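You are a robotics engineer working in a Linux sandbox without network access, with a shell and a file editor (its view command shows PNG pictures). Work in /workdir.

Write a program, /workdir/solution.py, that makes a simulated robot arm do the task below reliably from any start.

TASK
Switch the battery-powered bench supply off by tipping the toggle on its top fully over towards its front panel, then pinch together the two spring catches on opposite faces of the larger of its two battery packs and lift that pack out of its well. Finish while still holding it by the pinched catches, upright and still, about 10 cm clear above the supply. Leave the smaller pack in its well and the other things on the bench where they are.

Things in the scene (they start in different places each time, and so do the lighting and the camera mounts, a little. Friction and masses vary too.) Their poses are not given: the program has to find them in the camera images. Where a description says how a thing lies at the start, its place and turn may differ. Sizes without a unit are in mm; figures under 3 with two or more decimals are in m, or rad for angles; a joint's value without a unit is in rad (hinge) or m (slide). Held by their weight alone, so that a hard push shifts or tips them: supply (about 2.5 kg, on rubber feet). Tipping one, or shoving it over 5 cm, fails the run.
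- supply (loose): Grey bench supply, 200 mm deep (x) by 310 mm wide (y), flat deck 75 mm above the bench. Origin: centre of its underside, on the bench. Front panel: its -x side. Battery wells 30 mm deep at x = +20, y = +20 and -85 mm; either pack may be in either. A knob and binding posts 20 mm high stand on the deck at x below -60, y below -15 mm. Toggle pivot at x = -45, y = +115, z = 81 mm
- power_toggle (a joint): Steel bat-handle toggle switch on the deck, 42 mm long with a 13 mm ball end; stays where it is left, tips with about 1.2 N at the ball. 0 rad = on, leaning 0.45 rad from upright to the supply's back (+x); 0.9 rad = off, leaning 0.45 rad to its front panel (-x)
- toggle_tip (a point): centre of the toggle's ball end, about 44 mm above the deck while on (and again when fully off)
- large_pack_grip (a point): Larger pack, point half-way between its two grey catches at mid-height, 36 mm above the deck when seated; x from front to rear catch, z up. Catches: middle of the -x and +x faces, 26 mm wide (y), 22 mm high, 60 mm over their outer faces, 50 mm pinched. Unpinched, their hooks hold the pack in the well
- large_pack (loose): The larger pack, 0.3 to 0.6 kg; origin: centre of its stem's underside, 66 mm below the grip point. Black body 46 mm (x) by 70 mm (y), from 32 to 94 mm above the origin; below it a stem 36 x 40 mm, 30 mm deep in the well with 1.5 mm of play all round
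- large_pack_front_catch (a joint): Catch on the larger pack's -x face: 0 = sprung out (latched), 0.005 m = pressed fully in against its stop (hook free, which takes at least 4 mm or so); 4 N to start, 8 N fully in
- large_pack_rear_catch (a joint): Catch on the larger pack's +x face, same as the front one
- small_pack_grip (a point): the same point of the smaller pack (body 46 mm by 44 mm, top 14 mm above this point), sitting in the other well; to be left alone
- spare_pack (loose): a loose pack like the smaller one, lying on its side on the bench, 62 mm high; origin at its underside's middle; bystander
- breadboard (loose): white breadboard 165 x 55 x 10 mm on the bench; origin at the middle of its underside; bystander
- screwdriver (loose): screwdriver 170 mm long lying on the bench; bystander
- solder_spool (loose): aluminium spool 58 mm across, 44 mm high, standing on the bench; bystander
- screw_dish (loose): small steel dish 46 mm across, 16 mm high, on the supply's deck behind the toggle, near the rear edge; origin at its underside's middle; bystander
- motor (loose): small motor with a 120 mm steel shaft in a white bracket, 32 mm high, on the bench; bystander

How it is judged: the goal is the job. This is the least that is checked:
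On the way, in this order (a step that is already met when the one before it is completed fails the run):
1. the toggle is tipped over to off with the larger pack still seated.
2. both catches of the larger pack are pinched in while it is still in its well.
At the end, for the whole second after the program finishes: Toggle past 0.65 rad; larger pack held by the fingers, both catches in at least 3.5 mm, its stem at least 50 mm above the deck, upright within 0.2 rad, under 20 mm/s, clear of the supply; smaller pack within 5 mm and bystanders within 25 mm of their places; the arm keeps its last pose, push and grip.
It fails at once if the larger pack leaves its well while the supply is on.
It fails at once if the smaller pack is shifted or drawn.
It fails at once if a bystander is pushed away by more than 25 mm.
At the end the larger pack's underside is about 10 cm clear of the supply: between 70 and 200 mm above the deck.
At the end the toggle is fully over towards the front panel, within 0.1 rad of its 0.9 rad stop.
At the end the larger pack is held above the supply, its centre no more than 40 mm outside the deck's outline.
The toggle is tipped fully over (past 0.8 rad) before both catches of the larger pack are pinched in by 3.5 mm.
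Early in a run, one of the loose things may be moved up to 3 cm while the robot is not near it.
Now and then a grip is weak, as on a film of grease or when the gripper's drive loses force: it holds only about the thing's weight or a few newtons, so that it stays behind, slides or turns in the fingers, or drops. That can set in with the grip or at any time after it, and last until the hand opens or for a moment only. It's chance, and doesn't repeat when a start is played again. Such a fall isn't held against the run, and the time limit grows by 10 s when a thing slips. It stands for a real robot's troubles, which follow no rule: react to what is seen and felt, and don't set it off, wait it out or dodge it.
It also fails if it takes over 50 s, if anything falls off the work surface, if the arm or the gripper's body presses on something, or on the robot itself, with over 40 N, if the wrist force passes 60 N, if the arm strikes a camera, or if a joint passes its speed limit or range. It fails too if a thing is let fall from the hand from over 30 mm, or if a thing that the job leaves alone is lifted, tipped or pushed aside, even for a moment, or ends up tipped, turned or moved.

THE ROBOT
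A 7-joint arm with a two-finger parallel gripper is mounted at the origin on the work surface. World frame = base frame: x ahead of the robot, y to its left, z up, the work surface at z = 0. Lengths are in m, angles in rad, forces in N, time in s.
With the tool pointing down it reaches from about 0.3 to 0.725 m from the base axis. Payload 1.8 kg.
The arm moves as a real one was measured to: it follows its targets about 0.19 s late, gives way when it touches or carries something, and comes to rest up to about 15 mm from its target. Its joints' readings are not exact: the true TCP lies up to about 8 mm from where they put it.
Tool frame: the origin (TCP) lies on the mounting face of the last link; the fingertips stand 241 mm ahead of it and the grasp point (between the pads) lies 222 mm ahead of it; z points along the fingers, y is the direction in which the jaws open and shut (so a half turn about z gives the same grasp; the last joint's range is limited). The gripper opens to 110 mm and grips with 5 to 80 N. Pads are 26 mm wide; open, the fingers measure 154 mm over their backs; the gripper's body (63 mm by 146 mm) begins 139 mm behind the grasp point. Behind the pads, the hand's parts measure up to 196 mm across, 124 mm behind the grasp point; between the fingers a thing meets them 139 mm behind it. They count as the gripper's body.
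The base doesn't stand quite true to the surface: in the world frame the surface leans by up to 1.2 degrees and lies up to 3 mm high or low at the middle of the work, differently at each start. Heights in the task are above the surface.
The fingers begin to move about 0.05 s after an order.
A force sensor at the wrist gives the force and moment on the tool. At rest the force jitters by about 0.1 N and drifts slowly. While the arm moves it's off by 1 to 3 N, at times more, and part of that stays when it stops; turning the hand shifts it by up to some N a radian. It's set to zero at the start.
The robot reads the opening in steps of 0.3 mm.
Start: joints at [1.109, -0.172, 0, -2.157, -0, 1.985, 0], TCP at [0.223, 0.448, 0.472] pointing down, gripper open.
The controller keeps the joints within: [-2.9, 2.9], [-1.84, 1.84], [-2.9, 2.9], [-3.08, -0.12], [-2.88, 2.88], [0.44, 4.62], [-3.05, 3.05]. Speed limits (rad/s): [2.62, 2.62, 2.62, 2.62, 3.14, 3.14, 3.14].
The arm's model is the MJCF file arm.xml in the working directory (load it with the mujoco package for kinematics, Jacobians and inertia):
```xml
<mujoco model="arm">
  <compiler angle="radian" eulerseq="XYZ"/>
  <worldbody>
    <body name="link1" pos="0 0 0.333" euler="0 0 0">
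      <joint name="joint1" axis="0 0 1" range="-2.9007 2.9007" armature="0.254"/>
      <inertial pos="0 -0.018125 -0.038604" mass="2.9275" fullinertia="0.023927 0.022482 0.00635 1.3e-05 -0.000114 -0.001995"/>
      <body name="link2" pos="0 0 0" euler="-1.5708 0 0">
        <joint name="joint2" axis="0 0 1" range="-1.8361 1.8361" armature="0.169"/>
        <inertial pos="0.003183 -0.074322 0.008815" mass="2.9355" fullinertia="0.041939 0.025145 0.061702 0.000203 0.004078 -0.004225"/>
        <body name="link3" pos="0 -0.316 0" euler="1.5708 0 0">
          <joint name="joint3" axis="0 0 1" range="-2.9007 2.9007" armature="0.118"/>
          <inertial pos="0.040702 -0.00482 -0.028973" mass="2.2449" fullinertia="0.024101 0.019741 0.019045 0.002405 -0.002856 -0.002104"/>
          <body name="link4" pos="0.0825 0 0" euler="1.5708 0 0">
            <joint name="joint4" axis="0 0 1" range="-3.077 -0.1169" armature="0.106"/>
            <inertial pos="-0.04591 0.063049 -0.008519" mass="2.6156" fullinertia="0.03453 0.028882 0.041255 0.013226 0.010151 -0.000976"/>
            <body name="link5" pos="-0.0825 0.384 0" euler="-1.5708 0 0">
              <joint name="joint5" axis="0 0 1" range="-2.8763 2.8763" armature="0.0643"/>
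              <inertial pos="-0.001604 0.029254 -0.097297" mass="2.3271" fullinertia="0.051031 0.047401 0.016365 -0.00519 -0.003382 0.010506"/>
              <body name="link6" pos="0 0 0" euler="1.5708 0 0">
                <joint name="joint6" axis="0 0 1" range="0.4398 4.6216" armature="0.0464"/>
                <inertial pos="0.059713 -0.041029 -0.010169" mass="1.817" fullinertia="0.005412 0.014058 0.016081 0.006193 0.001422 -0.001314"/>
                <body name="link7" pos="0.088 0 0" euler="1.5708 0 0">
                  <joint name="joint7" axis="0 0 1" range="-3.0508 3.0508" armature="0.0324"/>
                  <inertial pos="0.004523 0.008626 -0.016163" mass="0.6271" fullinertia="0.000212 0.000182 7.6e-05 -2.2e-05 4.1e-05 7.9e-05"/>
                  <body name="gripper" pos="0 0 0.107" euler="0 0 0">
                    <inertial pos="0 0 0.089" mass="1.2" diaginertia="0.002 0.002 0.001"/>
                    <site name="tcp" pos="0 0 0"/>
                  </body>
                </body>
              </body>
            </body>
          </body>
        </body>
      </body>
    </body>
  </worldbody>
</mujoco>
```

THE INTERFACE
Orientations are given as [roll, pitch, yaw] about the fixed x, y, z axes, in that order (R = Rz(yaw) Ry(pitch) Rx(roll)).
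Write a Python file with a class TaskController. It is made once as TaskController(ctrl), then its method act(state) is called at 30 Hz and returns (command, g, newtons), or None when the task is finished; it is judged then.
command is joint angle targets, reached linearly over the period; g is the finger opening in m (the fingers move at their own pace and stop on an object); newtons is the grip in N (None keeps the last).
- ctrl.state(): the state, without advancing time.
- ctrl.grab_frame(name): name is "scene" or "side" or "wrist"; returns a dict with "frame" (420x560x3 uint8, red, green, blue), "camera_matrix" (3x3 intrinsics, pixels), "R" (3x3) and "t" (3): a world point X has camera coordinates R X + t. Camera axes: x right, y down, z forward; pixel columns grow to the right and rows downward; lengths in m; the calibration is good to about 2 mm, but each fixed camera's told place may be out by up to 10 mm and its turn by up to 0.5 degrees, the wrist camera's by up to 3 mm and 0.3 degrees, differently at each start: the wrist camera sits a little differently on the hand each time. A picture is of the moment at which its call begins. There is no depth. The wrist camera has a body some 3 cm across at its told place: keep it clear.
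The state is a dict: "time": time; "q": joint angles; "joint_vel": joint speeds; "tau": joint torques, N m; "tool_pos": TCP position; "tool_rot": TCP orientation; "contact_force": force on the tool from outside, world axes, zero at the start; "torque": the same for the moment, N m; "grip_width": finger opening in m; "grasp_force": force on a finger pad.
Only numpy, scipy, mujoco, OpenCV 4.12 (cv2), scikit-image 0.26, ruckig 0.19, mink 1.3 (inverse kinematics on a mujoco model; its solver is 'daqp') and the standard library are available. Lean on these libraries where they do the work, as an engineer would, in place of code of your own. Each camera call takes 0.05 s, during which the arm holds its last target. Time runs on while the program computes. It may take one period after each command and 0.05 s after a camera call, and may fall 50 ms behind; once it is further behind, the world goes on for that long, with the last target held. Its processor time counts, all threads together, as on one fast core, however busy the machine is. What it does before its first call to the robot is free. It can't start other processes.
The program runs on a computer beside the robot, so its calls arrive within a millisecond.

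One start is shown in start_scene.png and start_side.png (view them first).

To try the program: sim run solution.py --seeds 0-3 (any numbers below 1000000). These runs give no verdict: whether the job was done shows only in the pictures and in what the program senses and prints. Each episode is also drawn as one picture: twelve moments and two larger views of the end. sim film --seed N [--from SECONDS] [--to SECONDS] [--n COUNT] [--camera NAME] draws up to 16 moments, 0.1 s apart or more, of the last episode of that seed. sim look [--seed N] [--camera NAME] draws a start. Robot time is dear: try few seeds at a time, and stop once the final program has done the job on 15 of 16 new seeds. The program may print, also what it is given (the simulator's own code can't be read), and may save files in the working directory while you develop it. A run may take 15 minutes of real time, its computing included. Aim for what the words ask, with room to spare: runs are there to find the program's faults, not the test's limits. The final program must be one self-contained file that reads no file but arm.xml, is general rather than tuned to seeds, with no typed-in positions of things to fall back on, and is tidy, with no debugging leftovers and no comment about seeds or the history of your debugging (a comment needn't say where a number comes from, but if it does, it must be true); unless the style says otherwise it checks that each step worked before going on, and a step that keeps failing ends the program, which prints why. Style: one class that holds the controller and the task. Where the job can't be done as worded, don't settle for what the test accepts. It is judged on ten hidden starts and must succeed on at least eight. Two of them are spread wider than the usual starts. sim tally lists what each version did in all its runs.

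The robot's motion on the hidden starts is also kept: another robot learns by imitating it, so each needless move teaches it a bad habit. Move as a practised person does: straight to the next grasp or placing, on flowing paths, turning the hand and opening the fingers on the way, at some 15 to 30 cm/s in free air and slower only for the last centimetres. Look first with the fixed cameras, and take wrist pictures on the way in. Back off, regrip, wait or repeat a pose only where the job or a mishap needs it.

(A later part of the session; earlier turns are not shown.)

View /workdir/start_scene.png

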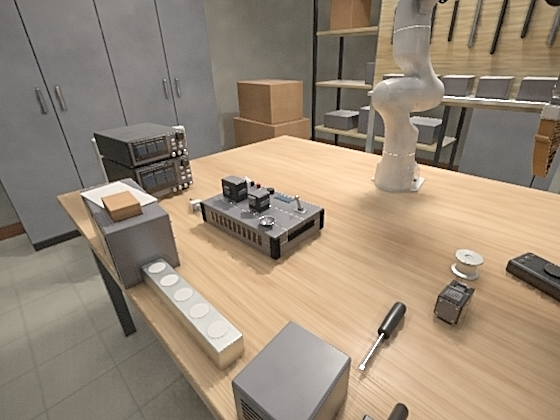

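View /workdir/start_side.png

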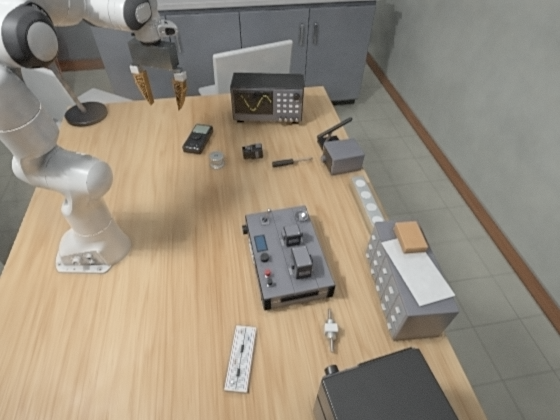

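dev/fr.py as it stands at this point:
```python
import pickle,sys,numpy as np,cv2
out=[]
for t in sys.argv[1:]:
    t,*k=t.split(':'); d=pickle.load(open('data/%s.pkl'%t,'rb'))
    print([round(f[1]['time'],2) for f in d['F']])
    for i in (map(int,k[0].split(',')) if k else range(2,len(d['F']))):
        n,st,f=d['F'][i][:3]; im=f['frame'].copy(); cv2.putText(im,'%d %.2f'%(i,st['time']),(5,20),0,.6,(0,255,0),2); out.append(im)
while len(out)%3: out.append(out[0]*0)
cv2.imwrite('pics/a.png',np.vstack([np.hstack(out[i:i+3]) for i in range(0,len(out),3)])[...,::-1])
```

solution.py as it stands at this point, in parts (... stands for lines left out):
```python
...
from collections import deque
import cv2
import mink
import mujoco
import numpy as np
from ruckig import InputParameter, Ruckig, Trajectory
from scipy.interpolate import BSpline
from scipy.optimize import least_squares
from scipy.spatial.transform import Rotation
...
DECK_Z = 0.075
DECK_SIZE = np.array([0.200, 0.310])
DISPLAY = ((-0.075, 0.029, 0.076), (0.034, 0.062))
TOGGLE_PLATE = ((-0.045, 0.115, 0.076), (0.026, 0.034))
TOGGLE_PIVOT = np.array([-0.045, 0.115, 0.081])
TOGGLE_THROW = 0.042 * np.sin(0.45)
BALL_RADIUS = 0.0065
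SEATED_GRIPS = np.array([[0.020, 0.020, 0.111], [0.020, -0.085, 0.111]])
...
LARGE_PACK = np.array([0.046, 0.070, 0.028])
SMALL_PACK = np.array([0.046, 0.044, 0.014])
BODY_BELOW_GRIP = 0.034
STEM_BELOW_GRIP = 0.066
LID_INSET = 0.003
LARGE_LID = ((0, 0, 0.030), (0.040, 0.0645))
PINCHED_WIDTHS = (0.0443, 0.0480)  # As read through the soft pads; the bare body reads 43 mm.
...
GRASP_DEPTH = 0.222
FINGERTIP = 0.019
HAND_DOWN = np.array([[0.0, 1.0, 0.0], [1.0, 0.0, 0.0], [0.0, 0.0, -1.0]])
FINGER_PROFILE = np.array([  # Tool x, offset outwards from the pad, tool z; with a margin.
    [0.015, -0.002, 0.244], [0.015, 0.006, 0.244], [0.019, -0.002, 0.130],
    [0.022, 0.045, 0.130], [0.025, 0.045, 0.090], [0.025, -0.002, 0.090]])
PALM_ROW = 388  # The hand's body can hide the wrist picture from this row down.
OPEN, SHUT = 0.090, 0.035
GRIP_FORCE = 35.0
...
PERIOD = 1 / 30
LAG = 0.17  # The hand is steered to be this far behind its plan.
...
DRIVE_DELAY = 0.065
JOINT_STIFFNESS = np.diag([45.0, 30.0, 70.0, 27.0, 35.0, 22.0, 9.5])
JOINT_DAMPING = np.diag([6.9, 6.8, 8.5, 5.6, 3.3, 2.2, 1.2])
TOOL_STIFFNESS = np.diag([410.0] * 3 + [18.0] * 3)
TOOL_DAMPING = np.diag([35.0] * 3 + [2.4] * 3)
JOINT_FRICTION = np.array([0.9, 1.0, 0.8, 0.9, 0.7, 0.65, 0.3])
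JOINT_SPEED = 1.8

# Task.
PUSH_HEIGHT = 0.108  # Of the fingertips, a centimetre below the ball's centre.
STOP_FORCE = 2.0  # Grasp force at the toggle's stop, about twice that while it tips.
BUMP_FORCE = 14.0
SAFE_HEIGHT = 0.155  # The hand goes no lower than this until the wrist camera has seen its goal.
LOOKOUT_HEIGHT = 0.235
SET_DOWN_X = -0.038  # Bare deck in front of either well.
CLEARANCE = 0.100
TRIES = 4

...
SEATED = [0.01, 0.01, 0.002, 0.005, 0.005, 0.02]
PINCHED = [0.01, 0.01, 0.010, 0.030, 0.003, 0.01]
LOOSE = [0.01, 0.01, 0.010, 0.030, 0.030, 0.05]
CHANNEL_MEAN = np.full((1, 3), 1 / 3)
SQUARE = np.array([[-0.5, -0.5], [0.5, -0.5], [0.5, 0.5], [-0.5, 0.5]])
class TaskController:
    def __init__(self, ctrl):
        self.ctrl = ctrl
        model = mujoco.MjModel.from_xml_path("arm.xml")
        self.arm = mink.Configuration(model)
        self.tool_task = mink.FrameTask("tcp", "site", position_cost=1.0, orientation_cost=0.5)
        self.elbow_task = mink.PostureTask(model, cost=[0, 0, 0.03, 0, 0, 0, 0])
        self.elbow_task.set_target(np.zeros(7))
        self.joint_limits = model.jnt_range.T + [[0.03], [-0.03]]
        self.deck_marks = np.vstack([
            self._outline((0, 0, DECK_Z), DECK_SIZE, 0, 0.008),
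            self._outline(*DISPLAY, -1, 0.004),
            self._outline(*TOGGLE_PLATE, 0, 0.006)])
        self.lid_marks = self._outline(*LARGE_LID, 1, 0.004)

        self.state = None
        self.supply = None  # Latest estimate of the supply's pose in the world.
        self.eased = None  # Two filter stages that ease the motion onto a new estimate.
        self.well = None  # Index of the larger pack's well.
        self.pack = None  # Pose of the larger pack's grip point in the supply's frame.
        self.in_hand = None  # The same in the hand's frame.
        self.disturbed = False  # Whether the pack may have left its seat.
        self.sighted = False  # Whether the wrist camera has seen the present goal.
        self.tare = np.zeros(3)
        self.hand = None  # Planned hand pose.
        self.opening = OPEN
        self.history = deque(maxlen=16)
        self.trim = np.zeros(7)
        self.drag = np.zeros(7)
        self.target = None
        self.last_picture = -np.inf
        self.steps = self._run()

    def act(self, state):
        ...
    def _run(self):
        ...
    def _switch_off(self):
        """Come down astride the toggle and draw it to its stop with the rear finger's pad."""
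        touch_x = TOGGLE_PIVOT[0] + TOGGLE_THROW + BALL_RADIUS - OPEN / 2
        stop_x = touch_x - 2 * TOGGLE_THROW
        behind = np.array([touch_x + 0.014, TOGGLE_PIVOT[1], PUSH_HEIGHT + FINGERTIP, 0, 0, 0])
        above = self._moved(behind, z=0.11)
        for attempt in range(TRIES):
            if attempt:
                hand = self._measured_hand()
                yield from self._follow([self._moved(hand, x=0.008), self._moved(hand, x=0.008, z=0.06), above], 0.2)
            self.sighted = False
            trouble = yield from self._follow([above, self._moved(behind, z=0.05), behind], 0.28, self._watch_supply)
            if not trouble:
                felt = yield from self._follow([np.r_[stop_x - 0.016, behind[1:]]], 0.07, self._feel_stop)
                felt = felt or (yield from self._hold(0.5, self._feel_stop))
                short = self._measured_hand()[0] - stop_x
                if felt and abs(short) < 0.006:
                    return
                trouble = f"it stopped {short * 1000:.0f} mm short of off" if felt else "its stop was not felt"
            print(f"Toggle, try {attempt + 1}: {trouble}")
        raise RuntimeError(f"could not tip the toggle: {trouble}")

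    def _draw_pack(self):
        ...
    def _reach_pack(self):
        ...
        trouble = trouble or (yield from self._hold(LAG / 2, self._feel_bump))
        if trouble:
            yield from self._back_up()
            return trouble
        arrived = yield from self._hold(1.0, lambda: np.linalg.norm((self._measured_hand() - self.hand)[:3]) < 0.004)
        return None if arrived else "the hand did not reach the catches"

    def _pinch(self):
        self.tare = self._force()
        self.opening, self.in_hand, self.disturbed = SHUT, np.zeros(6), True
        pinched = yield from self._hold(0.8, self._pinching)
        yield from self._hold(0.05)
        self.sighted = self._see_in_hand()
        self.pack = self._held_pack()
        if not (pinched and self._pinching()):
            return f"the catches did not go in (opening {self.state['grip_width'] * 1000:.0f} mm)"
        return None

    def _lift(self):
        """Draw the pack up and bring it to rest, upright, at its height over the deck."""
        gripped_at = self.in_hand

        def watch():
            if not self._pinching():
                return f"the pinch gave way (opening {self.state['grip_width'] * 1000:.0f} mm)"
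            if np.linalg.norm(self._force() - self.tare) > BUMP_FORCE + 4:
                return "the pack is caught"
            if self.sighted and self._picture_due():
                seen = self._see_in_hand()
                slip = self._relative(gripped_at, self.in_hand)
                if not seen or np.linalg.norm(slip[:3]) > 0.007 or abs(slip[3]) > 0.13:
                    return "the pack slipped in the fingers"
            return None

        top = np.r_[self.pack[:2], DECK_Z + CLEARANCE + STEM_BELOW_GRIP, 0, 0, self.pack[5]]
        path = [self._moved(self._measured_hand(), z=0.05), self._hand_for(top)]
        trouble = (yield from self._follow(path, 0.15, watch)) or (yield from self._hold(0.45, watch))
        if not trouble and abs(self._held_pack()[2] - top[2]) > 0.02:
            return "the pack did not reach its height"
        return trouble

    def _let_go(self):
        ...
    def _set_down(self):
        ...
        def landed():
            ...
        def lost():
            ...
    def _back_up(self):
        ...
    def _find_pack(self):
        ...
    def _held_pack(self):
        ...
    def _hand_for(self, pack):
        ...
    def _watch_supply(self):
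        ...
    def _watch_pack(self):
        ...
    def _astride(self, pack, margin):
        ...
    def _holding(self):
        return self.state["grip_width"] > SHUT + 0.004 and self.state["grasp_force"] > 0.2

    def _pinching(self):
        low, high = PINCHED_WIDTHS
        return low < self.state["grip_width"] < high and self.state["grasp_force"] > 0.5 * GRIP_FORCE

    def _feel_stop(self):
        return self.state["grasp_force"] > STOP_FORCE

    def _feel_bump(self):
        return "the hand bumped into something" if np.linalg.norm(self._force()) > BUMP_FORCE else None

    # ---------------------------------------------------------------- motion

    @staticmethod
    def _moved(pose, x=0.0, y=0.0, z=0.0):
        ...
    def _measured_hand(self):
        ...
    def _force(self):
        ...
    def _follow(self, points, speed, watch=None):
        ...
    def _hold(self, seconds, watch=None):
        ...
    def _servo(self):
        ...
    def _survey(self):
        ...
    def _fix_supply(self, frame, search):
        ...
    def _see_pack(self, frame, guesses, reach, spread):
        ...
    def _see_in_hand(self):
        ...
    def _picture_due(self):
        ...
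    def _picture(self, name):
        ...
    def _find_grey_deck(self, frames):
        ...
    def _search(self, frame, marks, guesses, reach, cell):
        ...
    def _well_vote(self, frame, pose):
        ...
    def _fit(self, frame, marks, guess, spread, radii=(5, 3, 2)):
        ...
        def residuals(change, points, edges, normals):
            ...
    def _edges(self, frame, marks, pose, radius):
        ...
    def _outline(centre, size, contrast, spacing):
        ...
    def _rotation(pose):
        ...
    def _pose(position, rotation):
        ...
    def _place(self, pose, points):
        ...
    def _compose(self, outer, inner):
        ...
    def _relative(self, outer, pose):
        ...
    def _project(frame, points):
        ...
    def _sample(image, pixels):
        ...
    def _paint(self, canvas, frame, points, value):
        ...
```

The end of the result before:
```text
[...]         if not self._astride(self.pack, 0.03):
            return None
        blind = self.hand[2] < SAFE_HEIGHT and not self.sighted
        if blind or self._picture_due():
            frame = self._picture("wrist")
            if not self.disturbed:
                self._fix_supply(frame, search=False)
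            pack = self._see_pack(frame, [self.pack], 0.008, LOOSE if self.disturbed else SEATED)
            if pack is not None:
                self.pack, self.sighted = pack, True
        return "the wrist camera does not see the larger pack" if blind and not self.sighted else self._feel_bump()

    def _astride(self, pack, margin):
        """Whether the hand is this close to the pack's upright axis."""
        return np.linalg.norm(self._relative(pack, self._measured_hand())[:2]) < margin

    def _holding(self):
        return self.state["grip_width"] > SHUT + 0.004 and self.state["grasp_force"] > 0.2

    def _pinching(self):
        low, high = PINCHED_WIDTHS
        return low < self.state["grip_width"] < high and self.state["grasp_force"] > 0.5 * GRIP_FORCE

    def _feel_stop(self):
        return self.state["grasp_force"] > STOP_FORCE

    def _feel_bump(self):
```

```bash
cd /workdir; python - <<'E'
s=open('solution.py').read()
def rep(a,b):
    global s
    assert a in s,a
    s=s.replace(a,b)
rep('''        above = self._moved(behind, z=0.11)
''','''        above = self._moved(behind, z=0.11)
        beyond = np.r_[stop_x - 0.016, behind[1:]]  # The arm is soft: this presses with a few newtons.

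        def at_stop():
            return self.state["grasp_force"] > STOP_FORCE and abs(self._measured_hand()[0] - stop_x) < 0.007

        def halted():
            return at_stop() or self._feel_bump()

''')
i=s.index("                felt = yield"); j=s.index('            print(f"Toggle')
s=s[:i]+'''                if not (yield from self._follow([beyond], 0.07, halted)):
                    yield from self._hold(0.5, halted)
                if at_stop():
                    return
                trouble = "its stop was not felt where it should be"
'''+s[j:]
rep('''    def _feel_stop(self):
        return self.state["grasp_force"] > STOP_FORCE

''','')
rep("BUMP_FORCE + 4","BUMP_FORCE")
rep("STOP_FORCE = 2.0  # Grasp force at the toggle's stop, about twice that while it tips.","STOP_FORCE = 2.0  # Grasp force that marks the toggle's stop; tipping it reads about half of this.")
rep("        self.tare = np.zeros(3)\n","        self.tare = np.zeros(3)  # Wrist force just before the pinch.\n")
rep("self.history = deque(maxlen=16)","self.history = deque(maxlen=16)  # Times and planned joint angles.")
rep("        self.trim = np.zeros(7)\n        self.drag = np.zeros(7)\n        self.target = None\n","        self.trim = np.zeros(7)  # Integrated joint error.\n        self.drag = np.zeros(7)  # The way each joint last moved, from -1 to 1.\n        self.target = None  # Last joint command.\n")
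rep("    def _pinch(self):\n",'    def _pinch(self):\n        """Close on the catches; returns the trouble, if any."""\n')
rep("at its height over the deck.","at its height; returns the trouble, if any.")
open('solution.py','w').write(s)
E
cat > dev/tog.py <<'E'
import sys; sys.path.insert(0,'.')
import pickle,glob,numpy as np,solution as S,cv2
class C:
    def state(s): return s.st
    def grab_frame(s,n): return s.f
o=[]
for fn in sorted(glob.glob('data/run_19*')):
    d=pickle.load(open(fn,'rb')); c=C(); T=S.TaskController(c)
    F=[f for f in d['F'][2:] if f[1]['time']>4.5 and f[4][1]>0 and f[1]['grip_width']>.08]
    if not F: continue
    n,c.st,c.f,T.supply,_=F[0]; fr=T._picture(n); T._fix_supply(fr,True); im=cv2.resize(c.f['frame'],None,fx=5,fy=5,interpolation=cv2.INTER_CUBIC)
    for a,col in ((.9,(0,255,0)),(.7,(255,0,0))):
        P=T._place(T.supply,S.TOGGLE_PIVOT+.042*np.array([np.sin(.45-a),0,np.cos(.45-a)])); u=np.int32((T._project(fr,P)+.5)*5); r=.0065*368.5/(fr['R']@P+fr['t'])[2]*5
        cv2.circle(im,tuple(u),int(r),col,1)
    o.append(im[u[1]-100:u[1]+100,u[0]-120:u[0]+220])
o=[x for x in o if x.shape==(200,340,3)]; o=o[:len(o)//4*4]
cv2.imwrite('pics/a.png',np.vstack([np.hstack(o[i:i+4]) for i in range(0,len(o),4)])[...,::-1])
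E
python dev/tog.py; sim run solution.py --seeds 100-107 | grep -v printed
```

View /workdir/pics/a.png

```text
seed 100: ran (9.46 s, 0.07 s of it while the program computed)
  peaks (forces smoothed over 0.04 s; joint_speed as a share of its limit): {'wrist_N': 7.12, 'joint_speed': 0.22}
    The supply is off and the larger pack is held above it.
seed 101: ran (10.22 s, 0.07 s of it while the program computed)
  peaks (forces smoothed over 0.04 s; joint_speed as a share of its limit): {'wrist_N': 7.05, 'joint_speed': 0.28}
    The supply is off and the larger pack is held above it.
seed 102: ran (9.92 s, 0.07 s of it while the program computed)
  peaks (forces smoothed over 0.04 s; joint_speed as a share of its limit): {'wrist_N': 9.51, 'joint_speed': 0.29}
    The supply is off and the larger pack is held above it.
seed 103: ran (9.79 s, 0.07 s of it while the program computed)
  peaks (forces smoothed over 0.04 s; joint_speed as a share of its limit): {'wrist_N': 7.23, 'joint_speed': 0.31}
    The supply is off and the larger pack is held above it.
seed 104: ran (11.18 s, 0.25 s of it while the program computed)
  peaks (forces smoothed over 0.04 s; joint_speed as a share of its limit): {'wrist_N': 8.87, 'joint_speed': 0.24}
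    Pack, try 1: the pinch gave way (opening 47 mm)
    The supply is off and the larger pack is held above it.
seed 105: ran (10.21 s, 0.07 s of it while the program computed)
  peaks (forces smoothed over 0.04 s; joint_speed as a share of its limit): {'wrist_N': 6.61, 'joint_speed': 0.26}
    The supply is off and the larger pack is held above it.
seed 106: ran (9.81 s, 0.07 s of it while the program computed)
  peaks (forces smoothed over 0.04 s; joint_speed as a share of its limit): {'wrist_N': 6.98, 'joint_speed': 0.26}
    The supply is off and the larger pack is held above it.
seed 107: ran (9.59 s, 0.07 s of it while the program computed)
  peaks (forces smoothed over 0.04 s; joint_speed as a share of its limit): {'wrist_N': 7.83, 'joint_speed': 0.27}
    The supply is off and the larger pack is held above it.
seed 100 drawn, picture: /workdir/pics/film_63_100.png
seed 101 drawn, picture: /workdir/pics/film_63_101.png
seed 102 drawn, picture: /workdir/pics/film_63_102.png
seed 103 drawn, picture: /workdir/pics/film_63_103.png
seed 104 drawn, picture: /workdir/pics/film_63_104.png
seed 105 drawn, picture: /workdir/pics/film_63_105.png
seed 106 drawn, picture: /workdir/pics/film_63_106.png
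seed 107 drawn, picture: /workdir/pics/film_63_107.png
8 run
```

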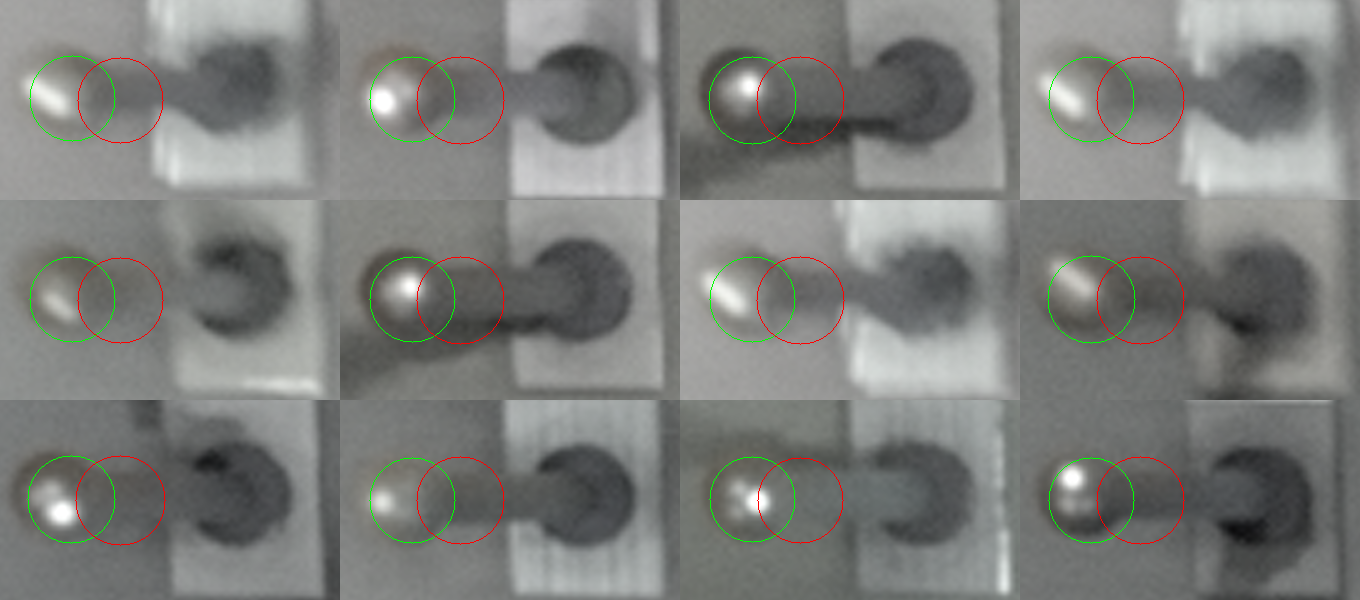

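```bash
cd /workdir; sim run solution.py --seeds 108-115 | grep -v printed; sim film --seed 104 --from 5.4 --to 11 --n 16 --camera wrist
```

View /workdir/pics/film_63_104.png

```text
seed 108: ran (10.54 s, 0.07 s of it while the program computed)
  peaks (forces smoothed over 0.04 s; joint_speed as a share of its limit): {'wrist_N': 7.25, 'joint_speed': 0.25}
    The supply is off and the larger pack is held above it.
seed 109: ran (9.69 s, 0.07 s of it while the program computed)
  peaks (forces smoothed over 0.04 s; joint_speed as a share of its limit): {'wrist_N': 6.2, 'joint_speed': 0.26}
    The supply is off and the larger pack is held above it.
seed 110: ran (10.25 s, 0.07 s of it while the program computed)
  peaks (forces smoothed over 0.04 s; joint_speed as a share of its limit): {'wrist_N': 7.56, 'joint_speed': 0.23}
    The supply is off and the larger pack is held above it.
seed 111: ran (9.42 s, 0.07 s of it while the program computed)
  peaks (forces smoothed over 0.04 s; joint_speed as a share of its limit): {'wrist_N': 8.32, 'joint_speed': 0.31}
    The supply is off and the larger pack is held above it.
seed 112: ran (9.27 s, 0.06 s of it while the program computed)
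  peaks (forces smoothed over 0.04 s; joint_speed as a share of its limit): {'wrist_N': 6.84, 'joint_speed': 0.23}
    The supply is off and the larger pack is held above it.
seed 113: ran (9.92 s, 0.07 s of it while the program computed)
  peaks (forces smoothed over 0.04 s; joint_speed as a share of its limit): {'wrist_N': 9.45, 'joint_speed': 0.31}
    The supply is off and the larger pack is held above it.
seed 114: ran (9.92 s, 0.07 s of it while the program computed)
  peaks (forces smoothed over 0.04 s; joint_speed as a share of its limit): {'wrist_N': 7.49, 'joint_speed': 0.29}
    The supply is off and the larger pack is held above it.
seed 115: ran (9.95 s, 0.07 s of it while the program computed)
  peaks (forces smoothed over 0.04 s; joint_speed as a share of its limit): {'wrist_N': 8.11, 'joint_speed': 0.27}
    The supply is off and the larger pack is held above it.
seed 108 drawn, picture: /workdir/pics/film_71_108.png
seed 109 drawn, picture: /workdir/pics/film_71_109.png
seed 110 drawn, picture: /workdir/pics/film_71_110.png
seed 111 drawn, picture: /workdir/pics/film_71_111.png
seed 112 drawn, picture: /workdir/pics/film_71_112.png
seed 113 drawn, picture: /workdir/pics/film_71_113.png
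seed 114 drawn, picture: /workdir/pics/film_71_114.png
seed 115 drawn, picture: /workdir/pics/film_71_115.png
8 run
picture: /workdir/pics/part_0_104.png
```

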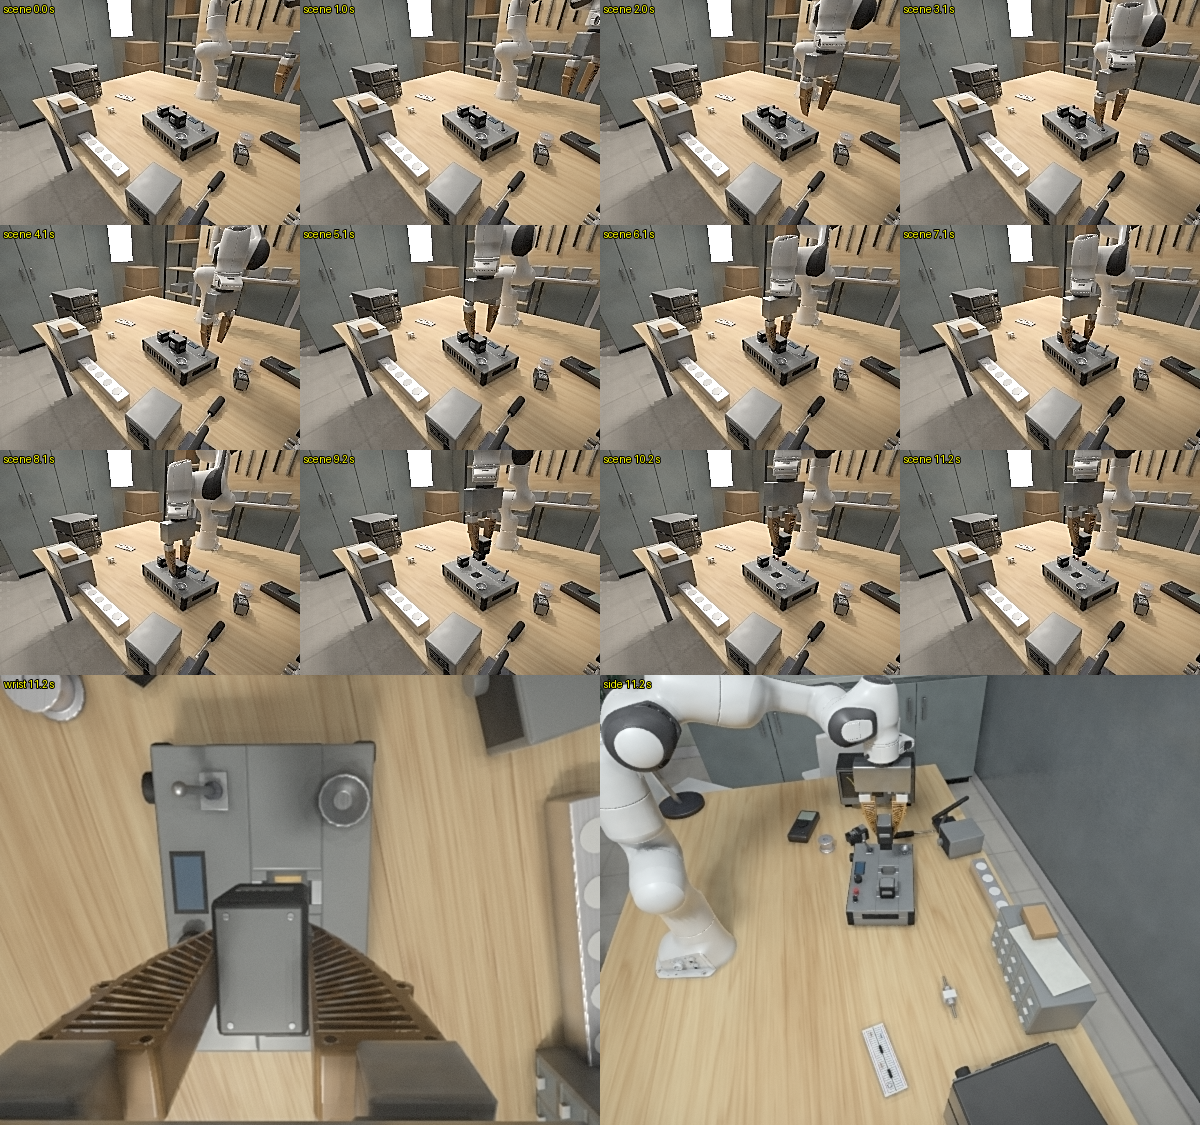

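```bash
cd /workdir; python - <<'E'
import cv2,glob,numpy as np
o=[]
for s in range(100,116):
    im=cv2.imread(glob.glob(f'pics/film_*_{s}.png')[0]); o.append(np.hstack([im[675:,100:450],im[675:,780:1080]]))
cv2.imwrite('pics/a.png',cv2.resize(np.vstack([np.hstack(o[i:i+4]) for i in range(0,16,4)]),None,fx=.76,fy=.76,interpolation=cv2.INTER_AREA))
E
sim tally solution.py; sed -n '335,$p' solution.py | grep -n -i -e 'print' -e dbg -e seed; awk 'length>122' solution.py; rm -f dbg.py flt.py
```

View /workdir/pics/a.png

View /workdir/pics/part_0_104.png

```text
versions 1-3: 18 runs
version 4, dbg.py: 8 runs, on seeds 3-10; peak wrist force 8 N, highest fall 0 mm, largest shift of a thing to be left alone 0 mm
version 5, dbg.py: 1 runs, on seeds 4; peak wrist force 6 N, highest fall 47 mm, largest shift of a thing to be left alone 0 mm
version 6, flt.py: 4 runs, on seeds 20-23; peak wrist force 10 N, highest fall 0 mm, largest shift of a thing to be left alone 0 mm
version 7, flt.py: 4 runs, on seeds 24-27; peak wrist force 39 N, highest fall 70 mm, largest shift of a thing to be left alone 0 mm
version 8, dbg.py: 6 runs, on seeds 20-21,26,28-30; peak wrist force 8 N, highest fall 0 mm, largest shift of a thing to be left alone 0 mm
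version 9, flt.py: 2 runs, on seeds 21-22; peak wrist force 9 N, highest fall 0 mm, largest shift of a thing to be left alone 0 mm
version 10, flt.py: 4 runs, on seeds 24-27; peak wrist force 8 N, highest fall 72 mm, largest shift of a thing to be left alone 38 mm
version 11, flt.py: 1 runs, on seeds 31; peak wrist force 7 N, highest fall 0 mm, largest shift of a thing to be left alone 0 mm
version 12, flt.py: 2 runs, on seeds 32-33; peak wrist force 8 N, highest fall 52 mm, largest shift of a thing to be left alone 0 mm
version 13, flt.py: 1 runs, on seeds 34; peak wrist force 9 N, highest fall 0 mm, largest shift of a thing to be left alone 0 mm
version 14, flt.py: 4 runs, on seeds 35-38; peak wrist force 9 N, highest fall 0 mm, largest shift of a thing to be left alone 0 mm
version 15, solution.py as it stands: 16 runs, on seeds 100-115; peak wrist force 10 N, highest fall 0 mm, largest shift of a thing to be left alone 0 mm
```

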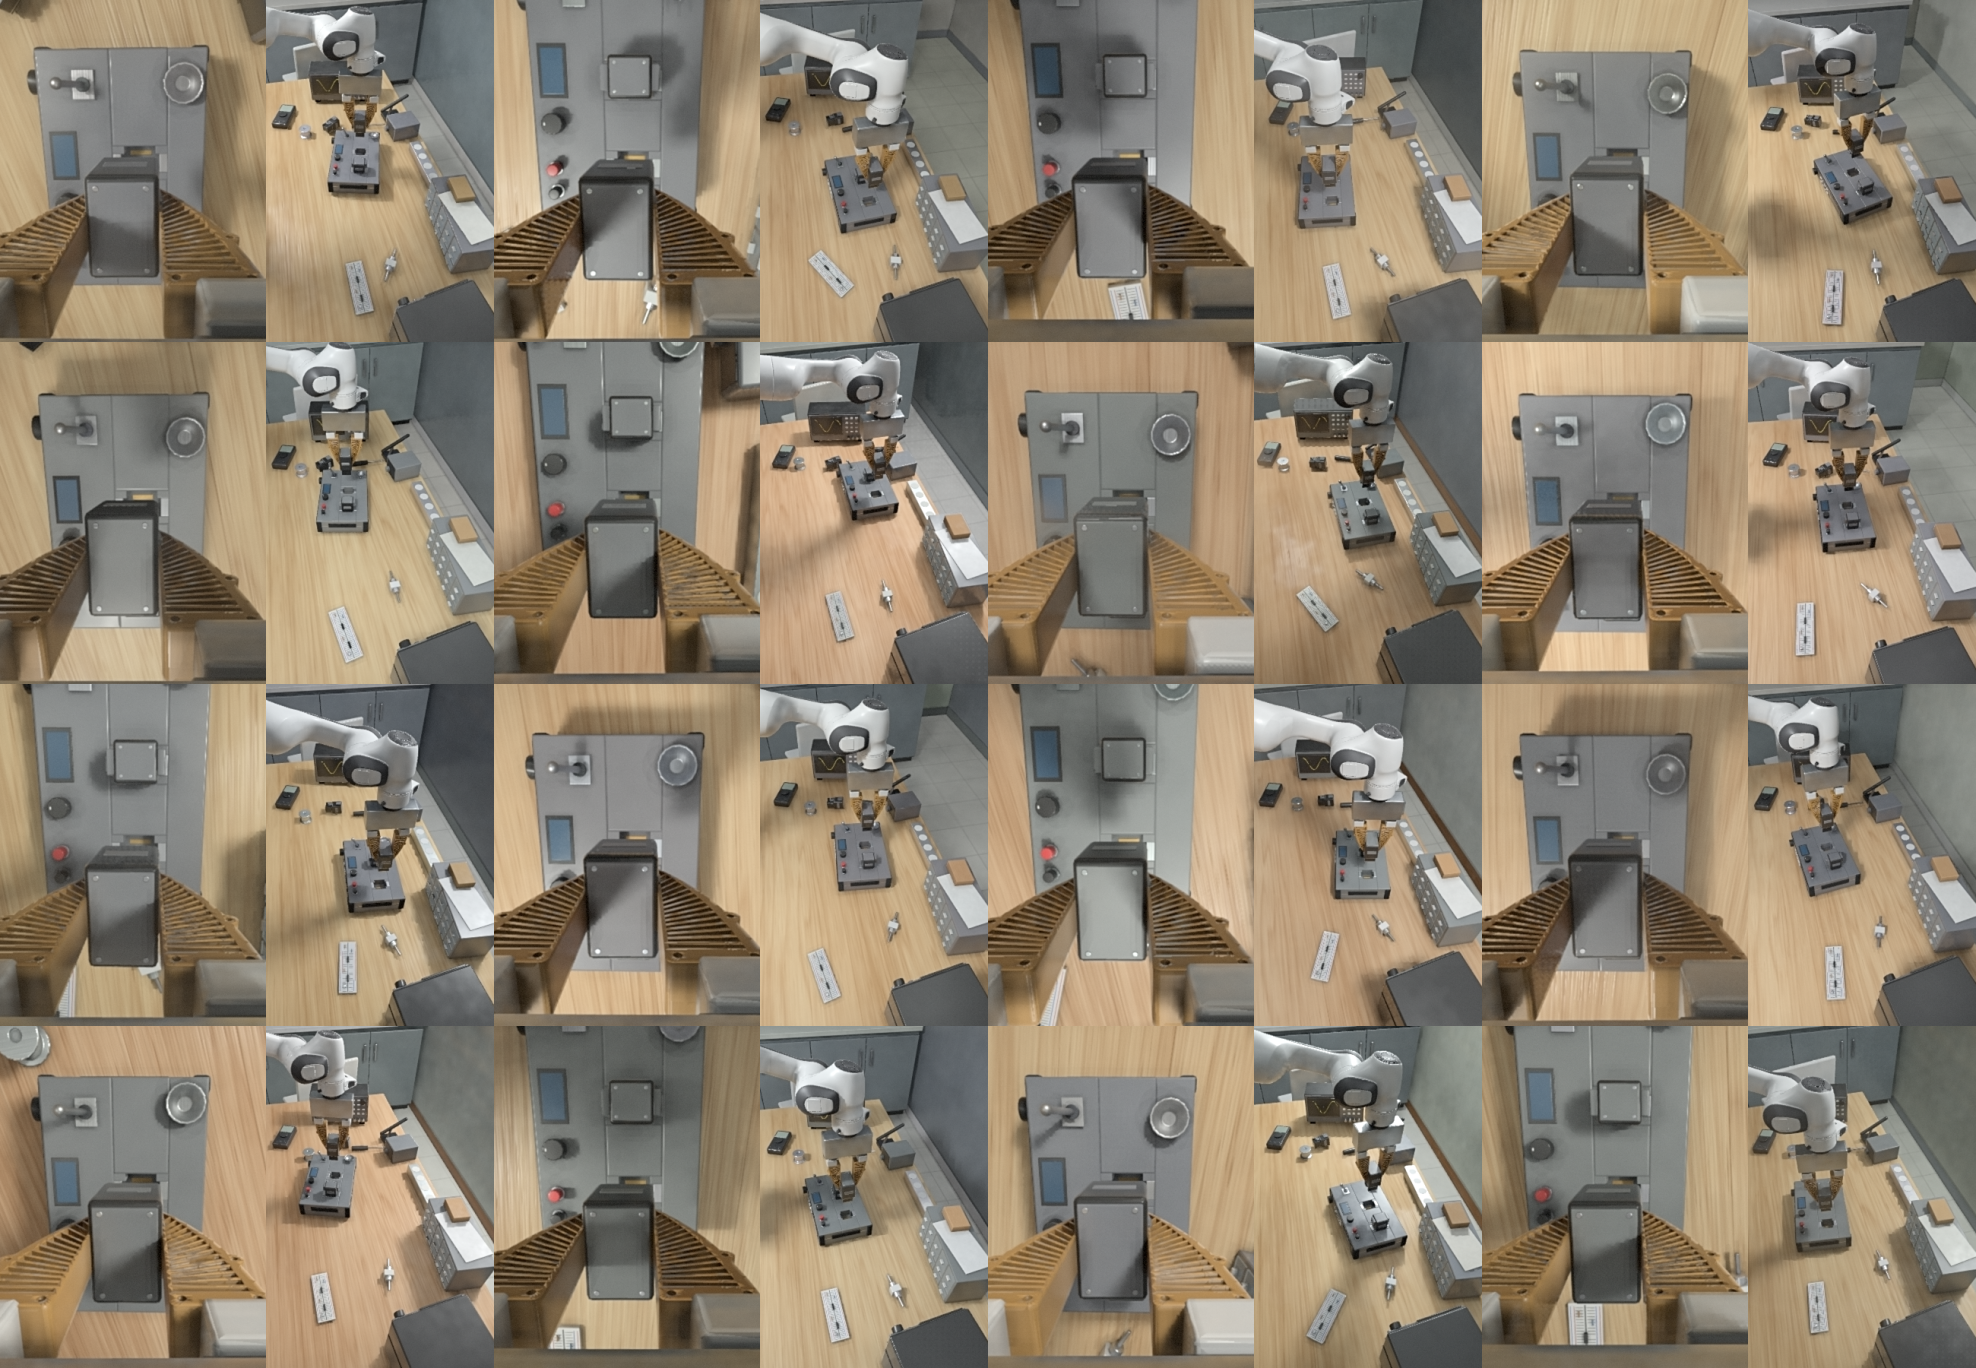

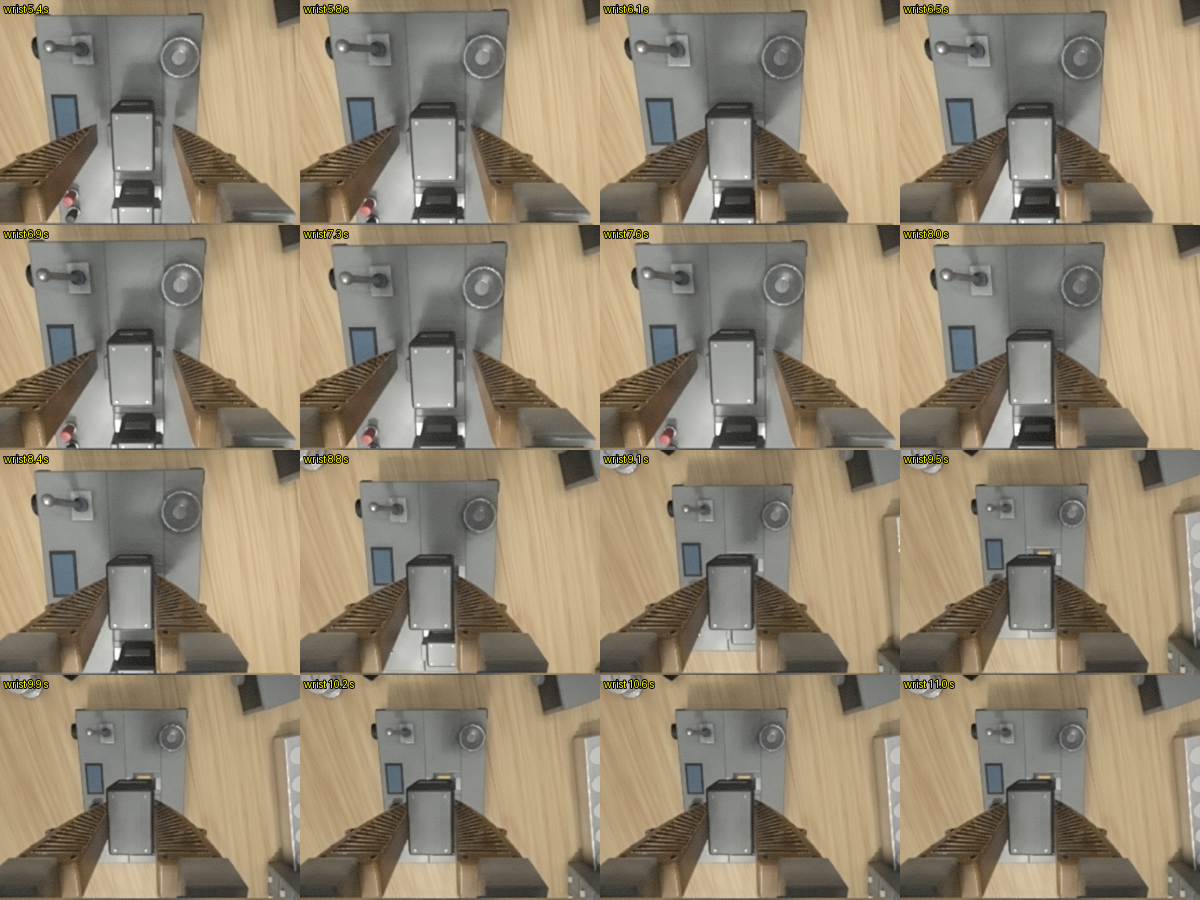

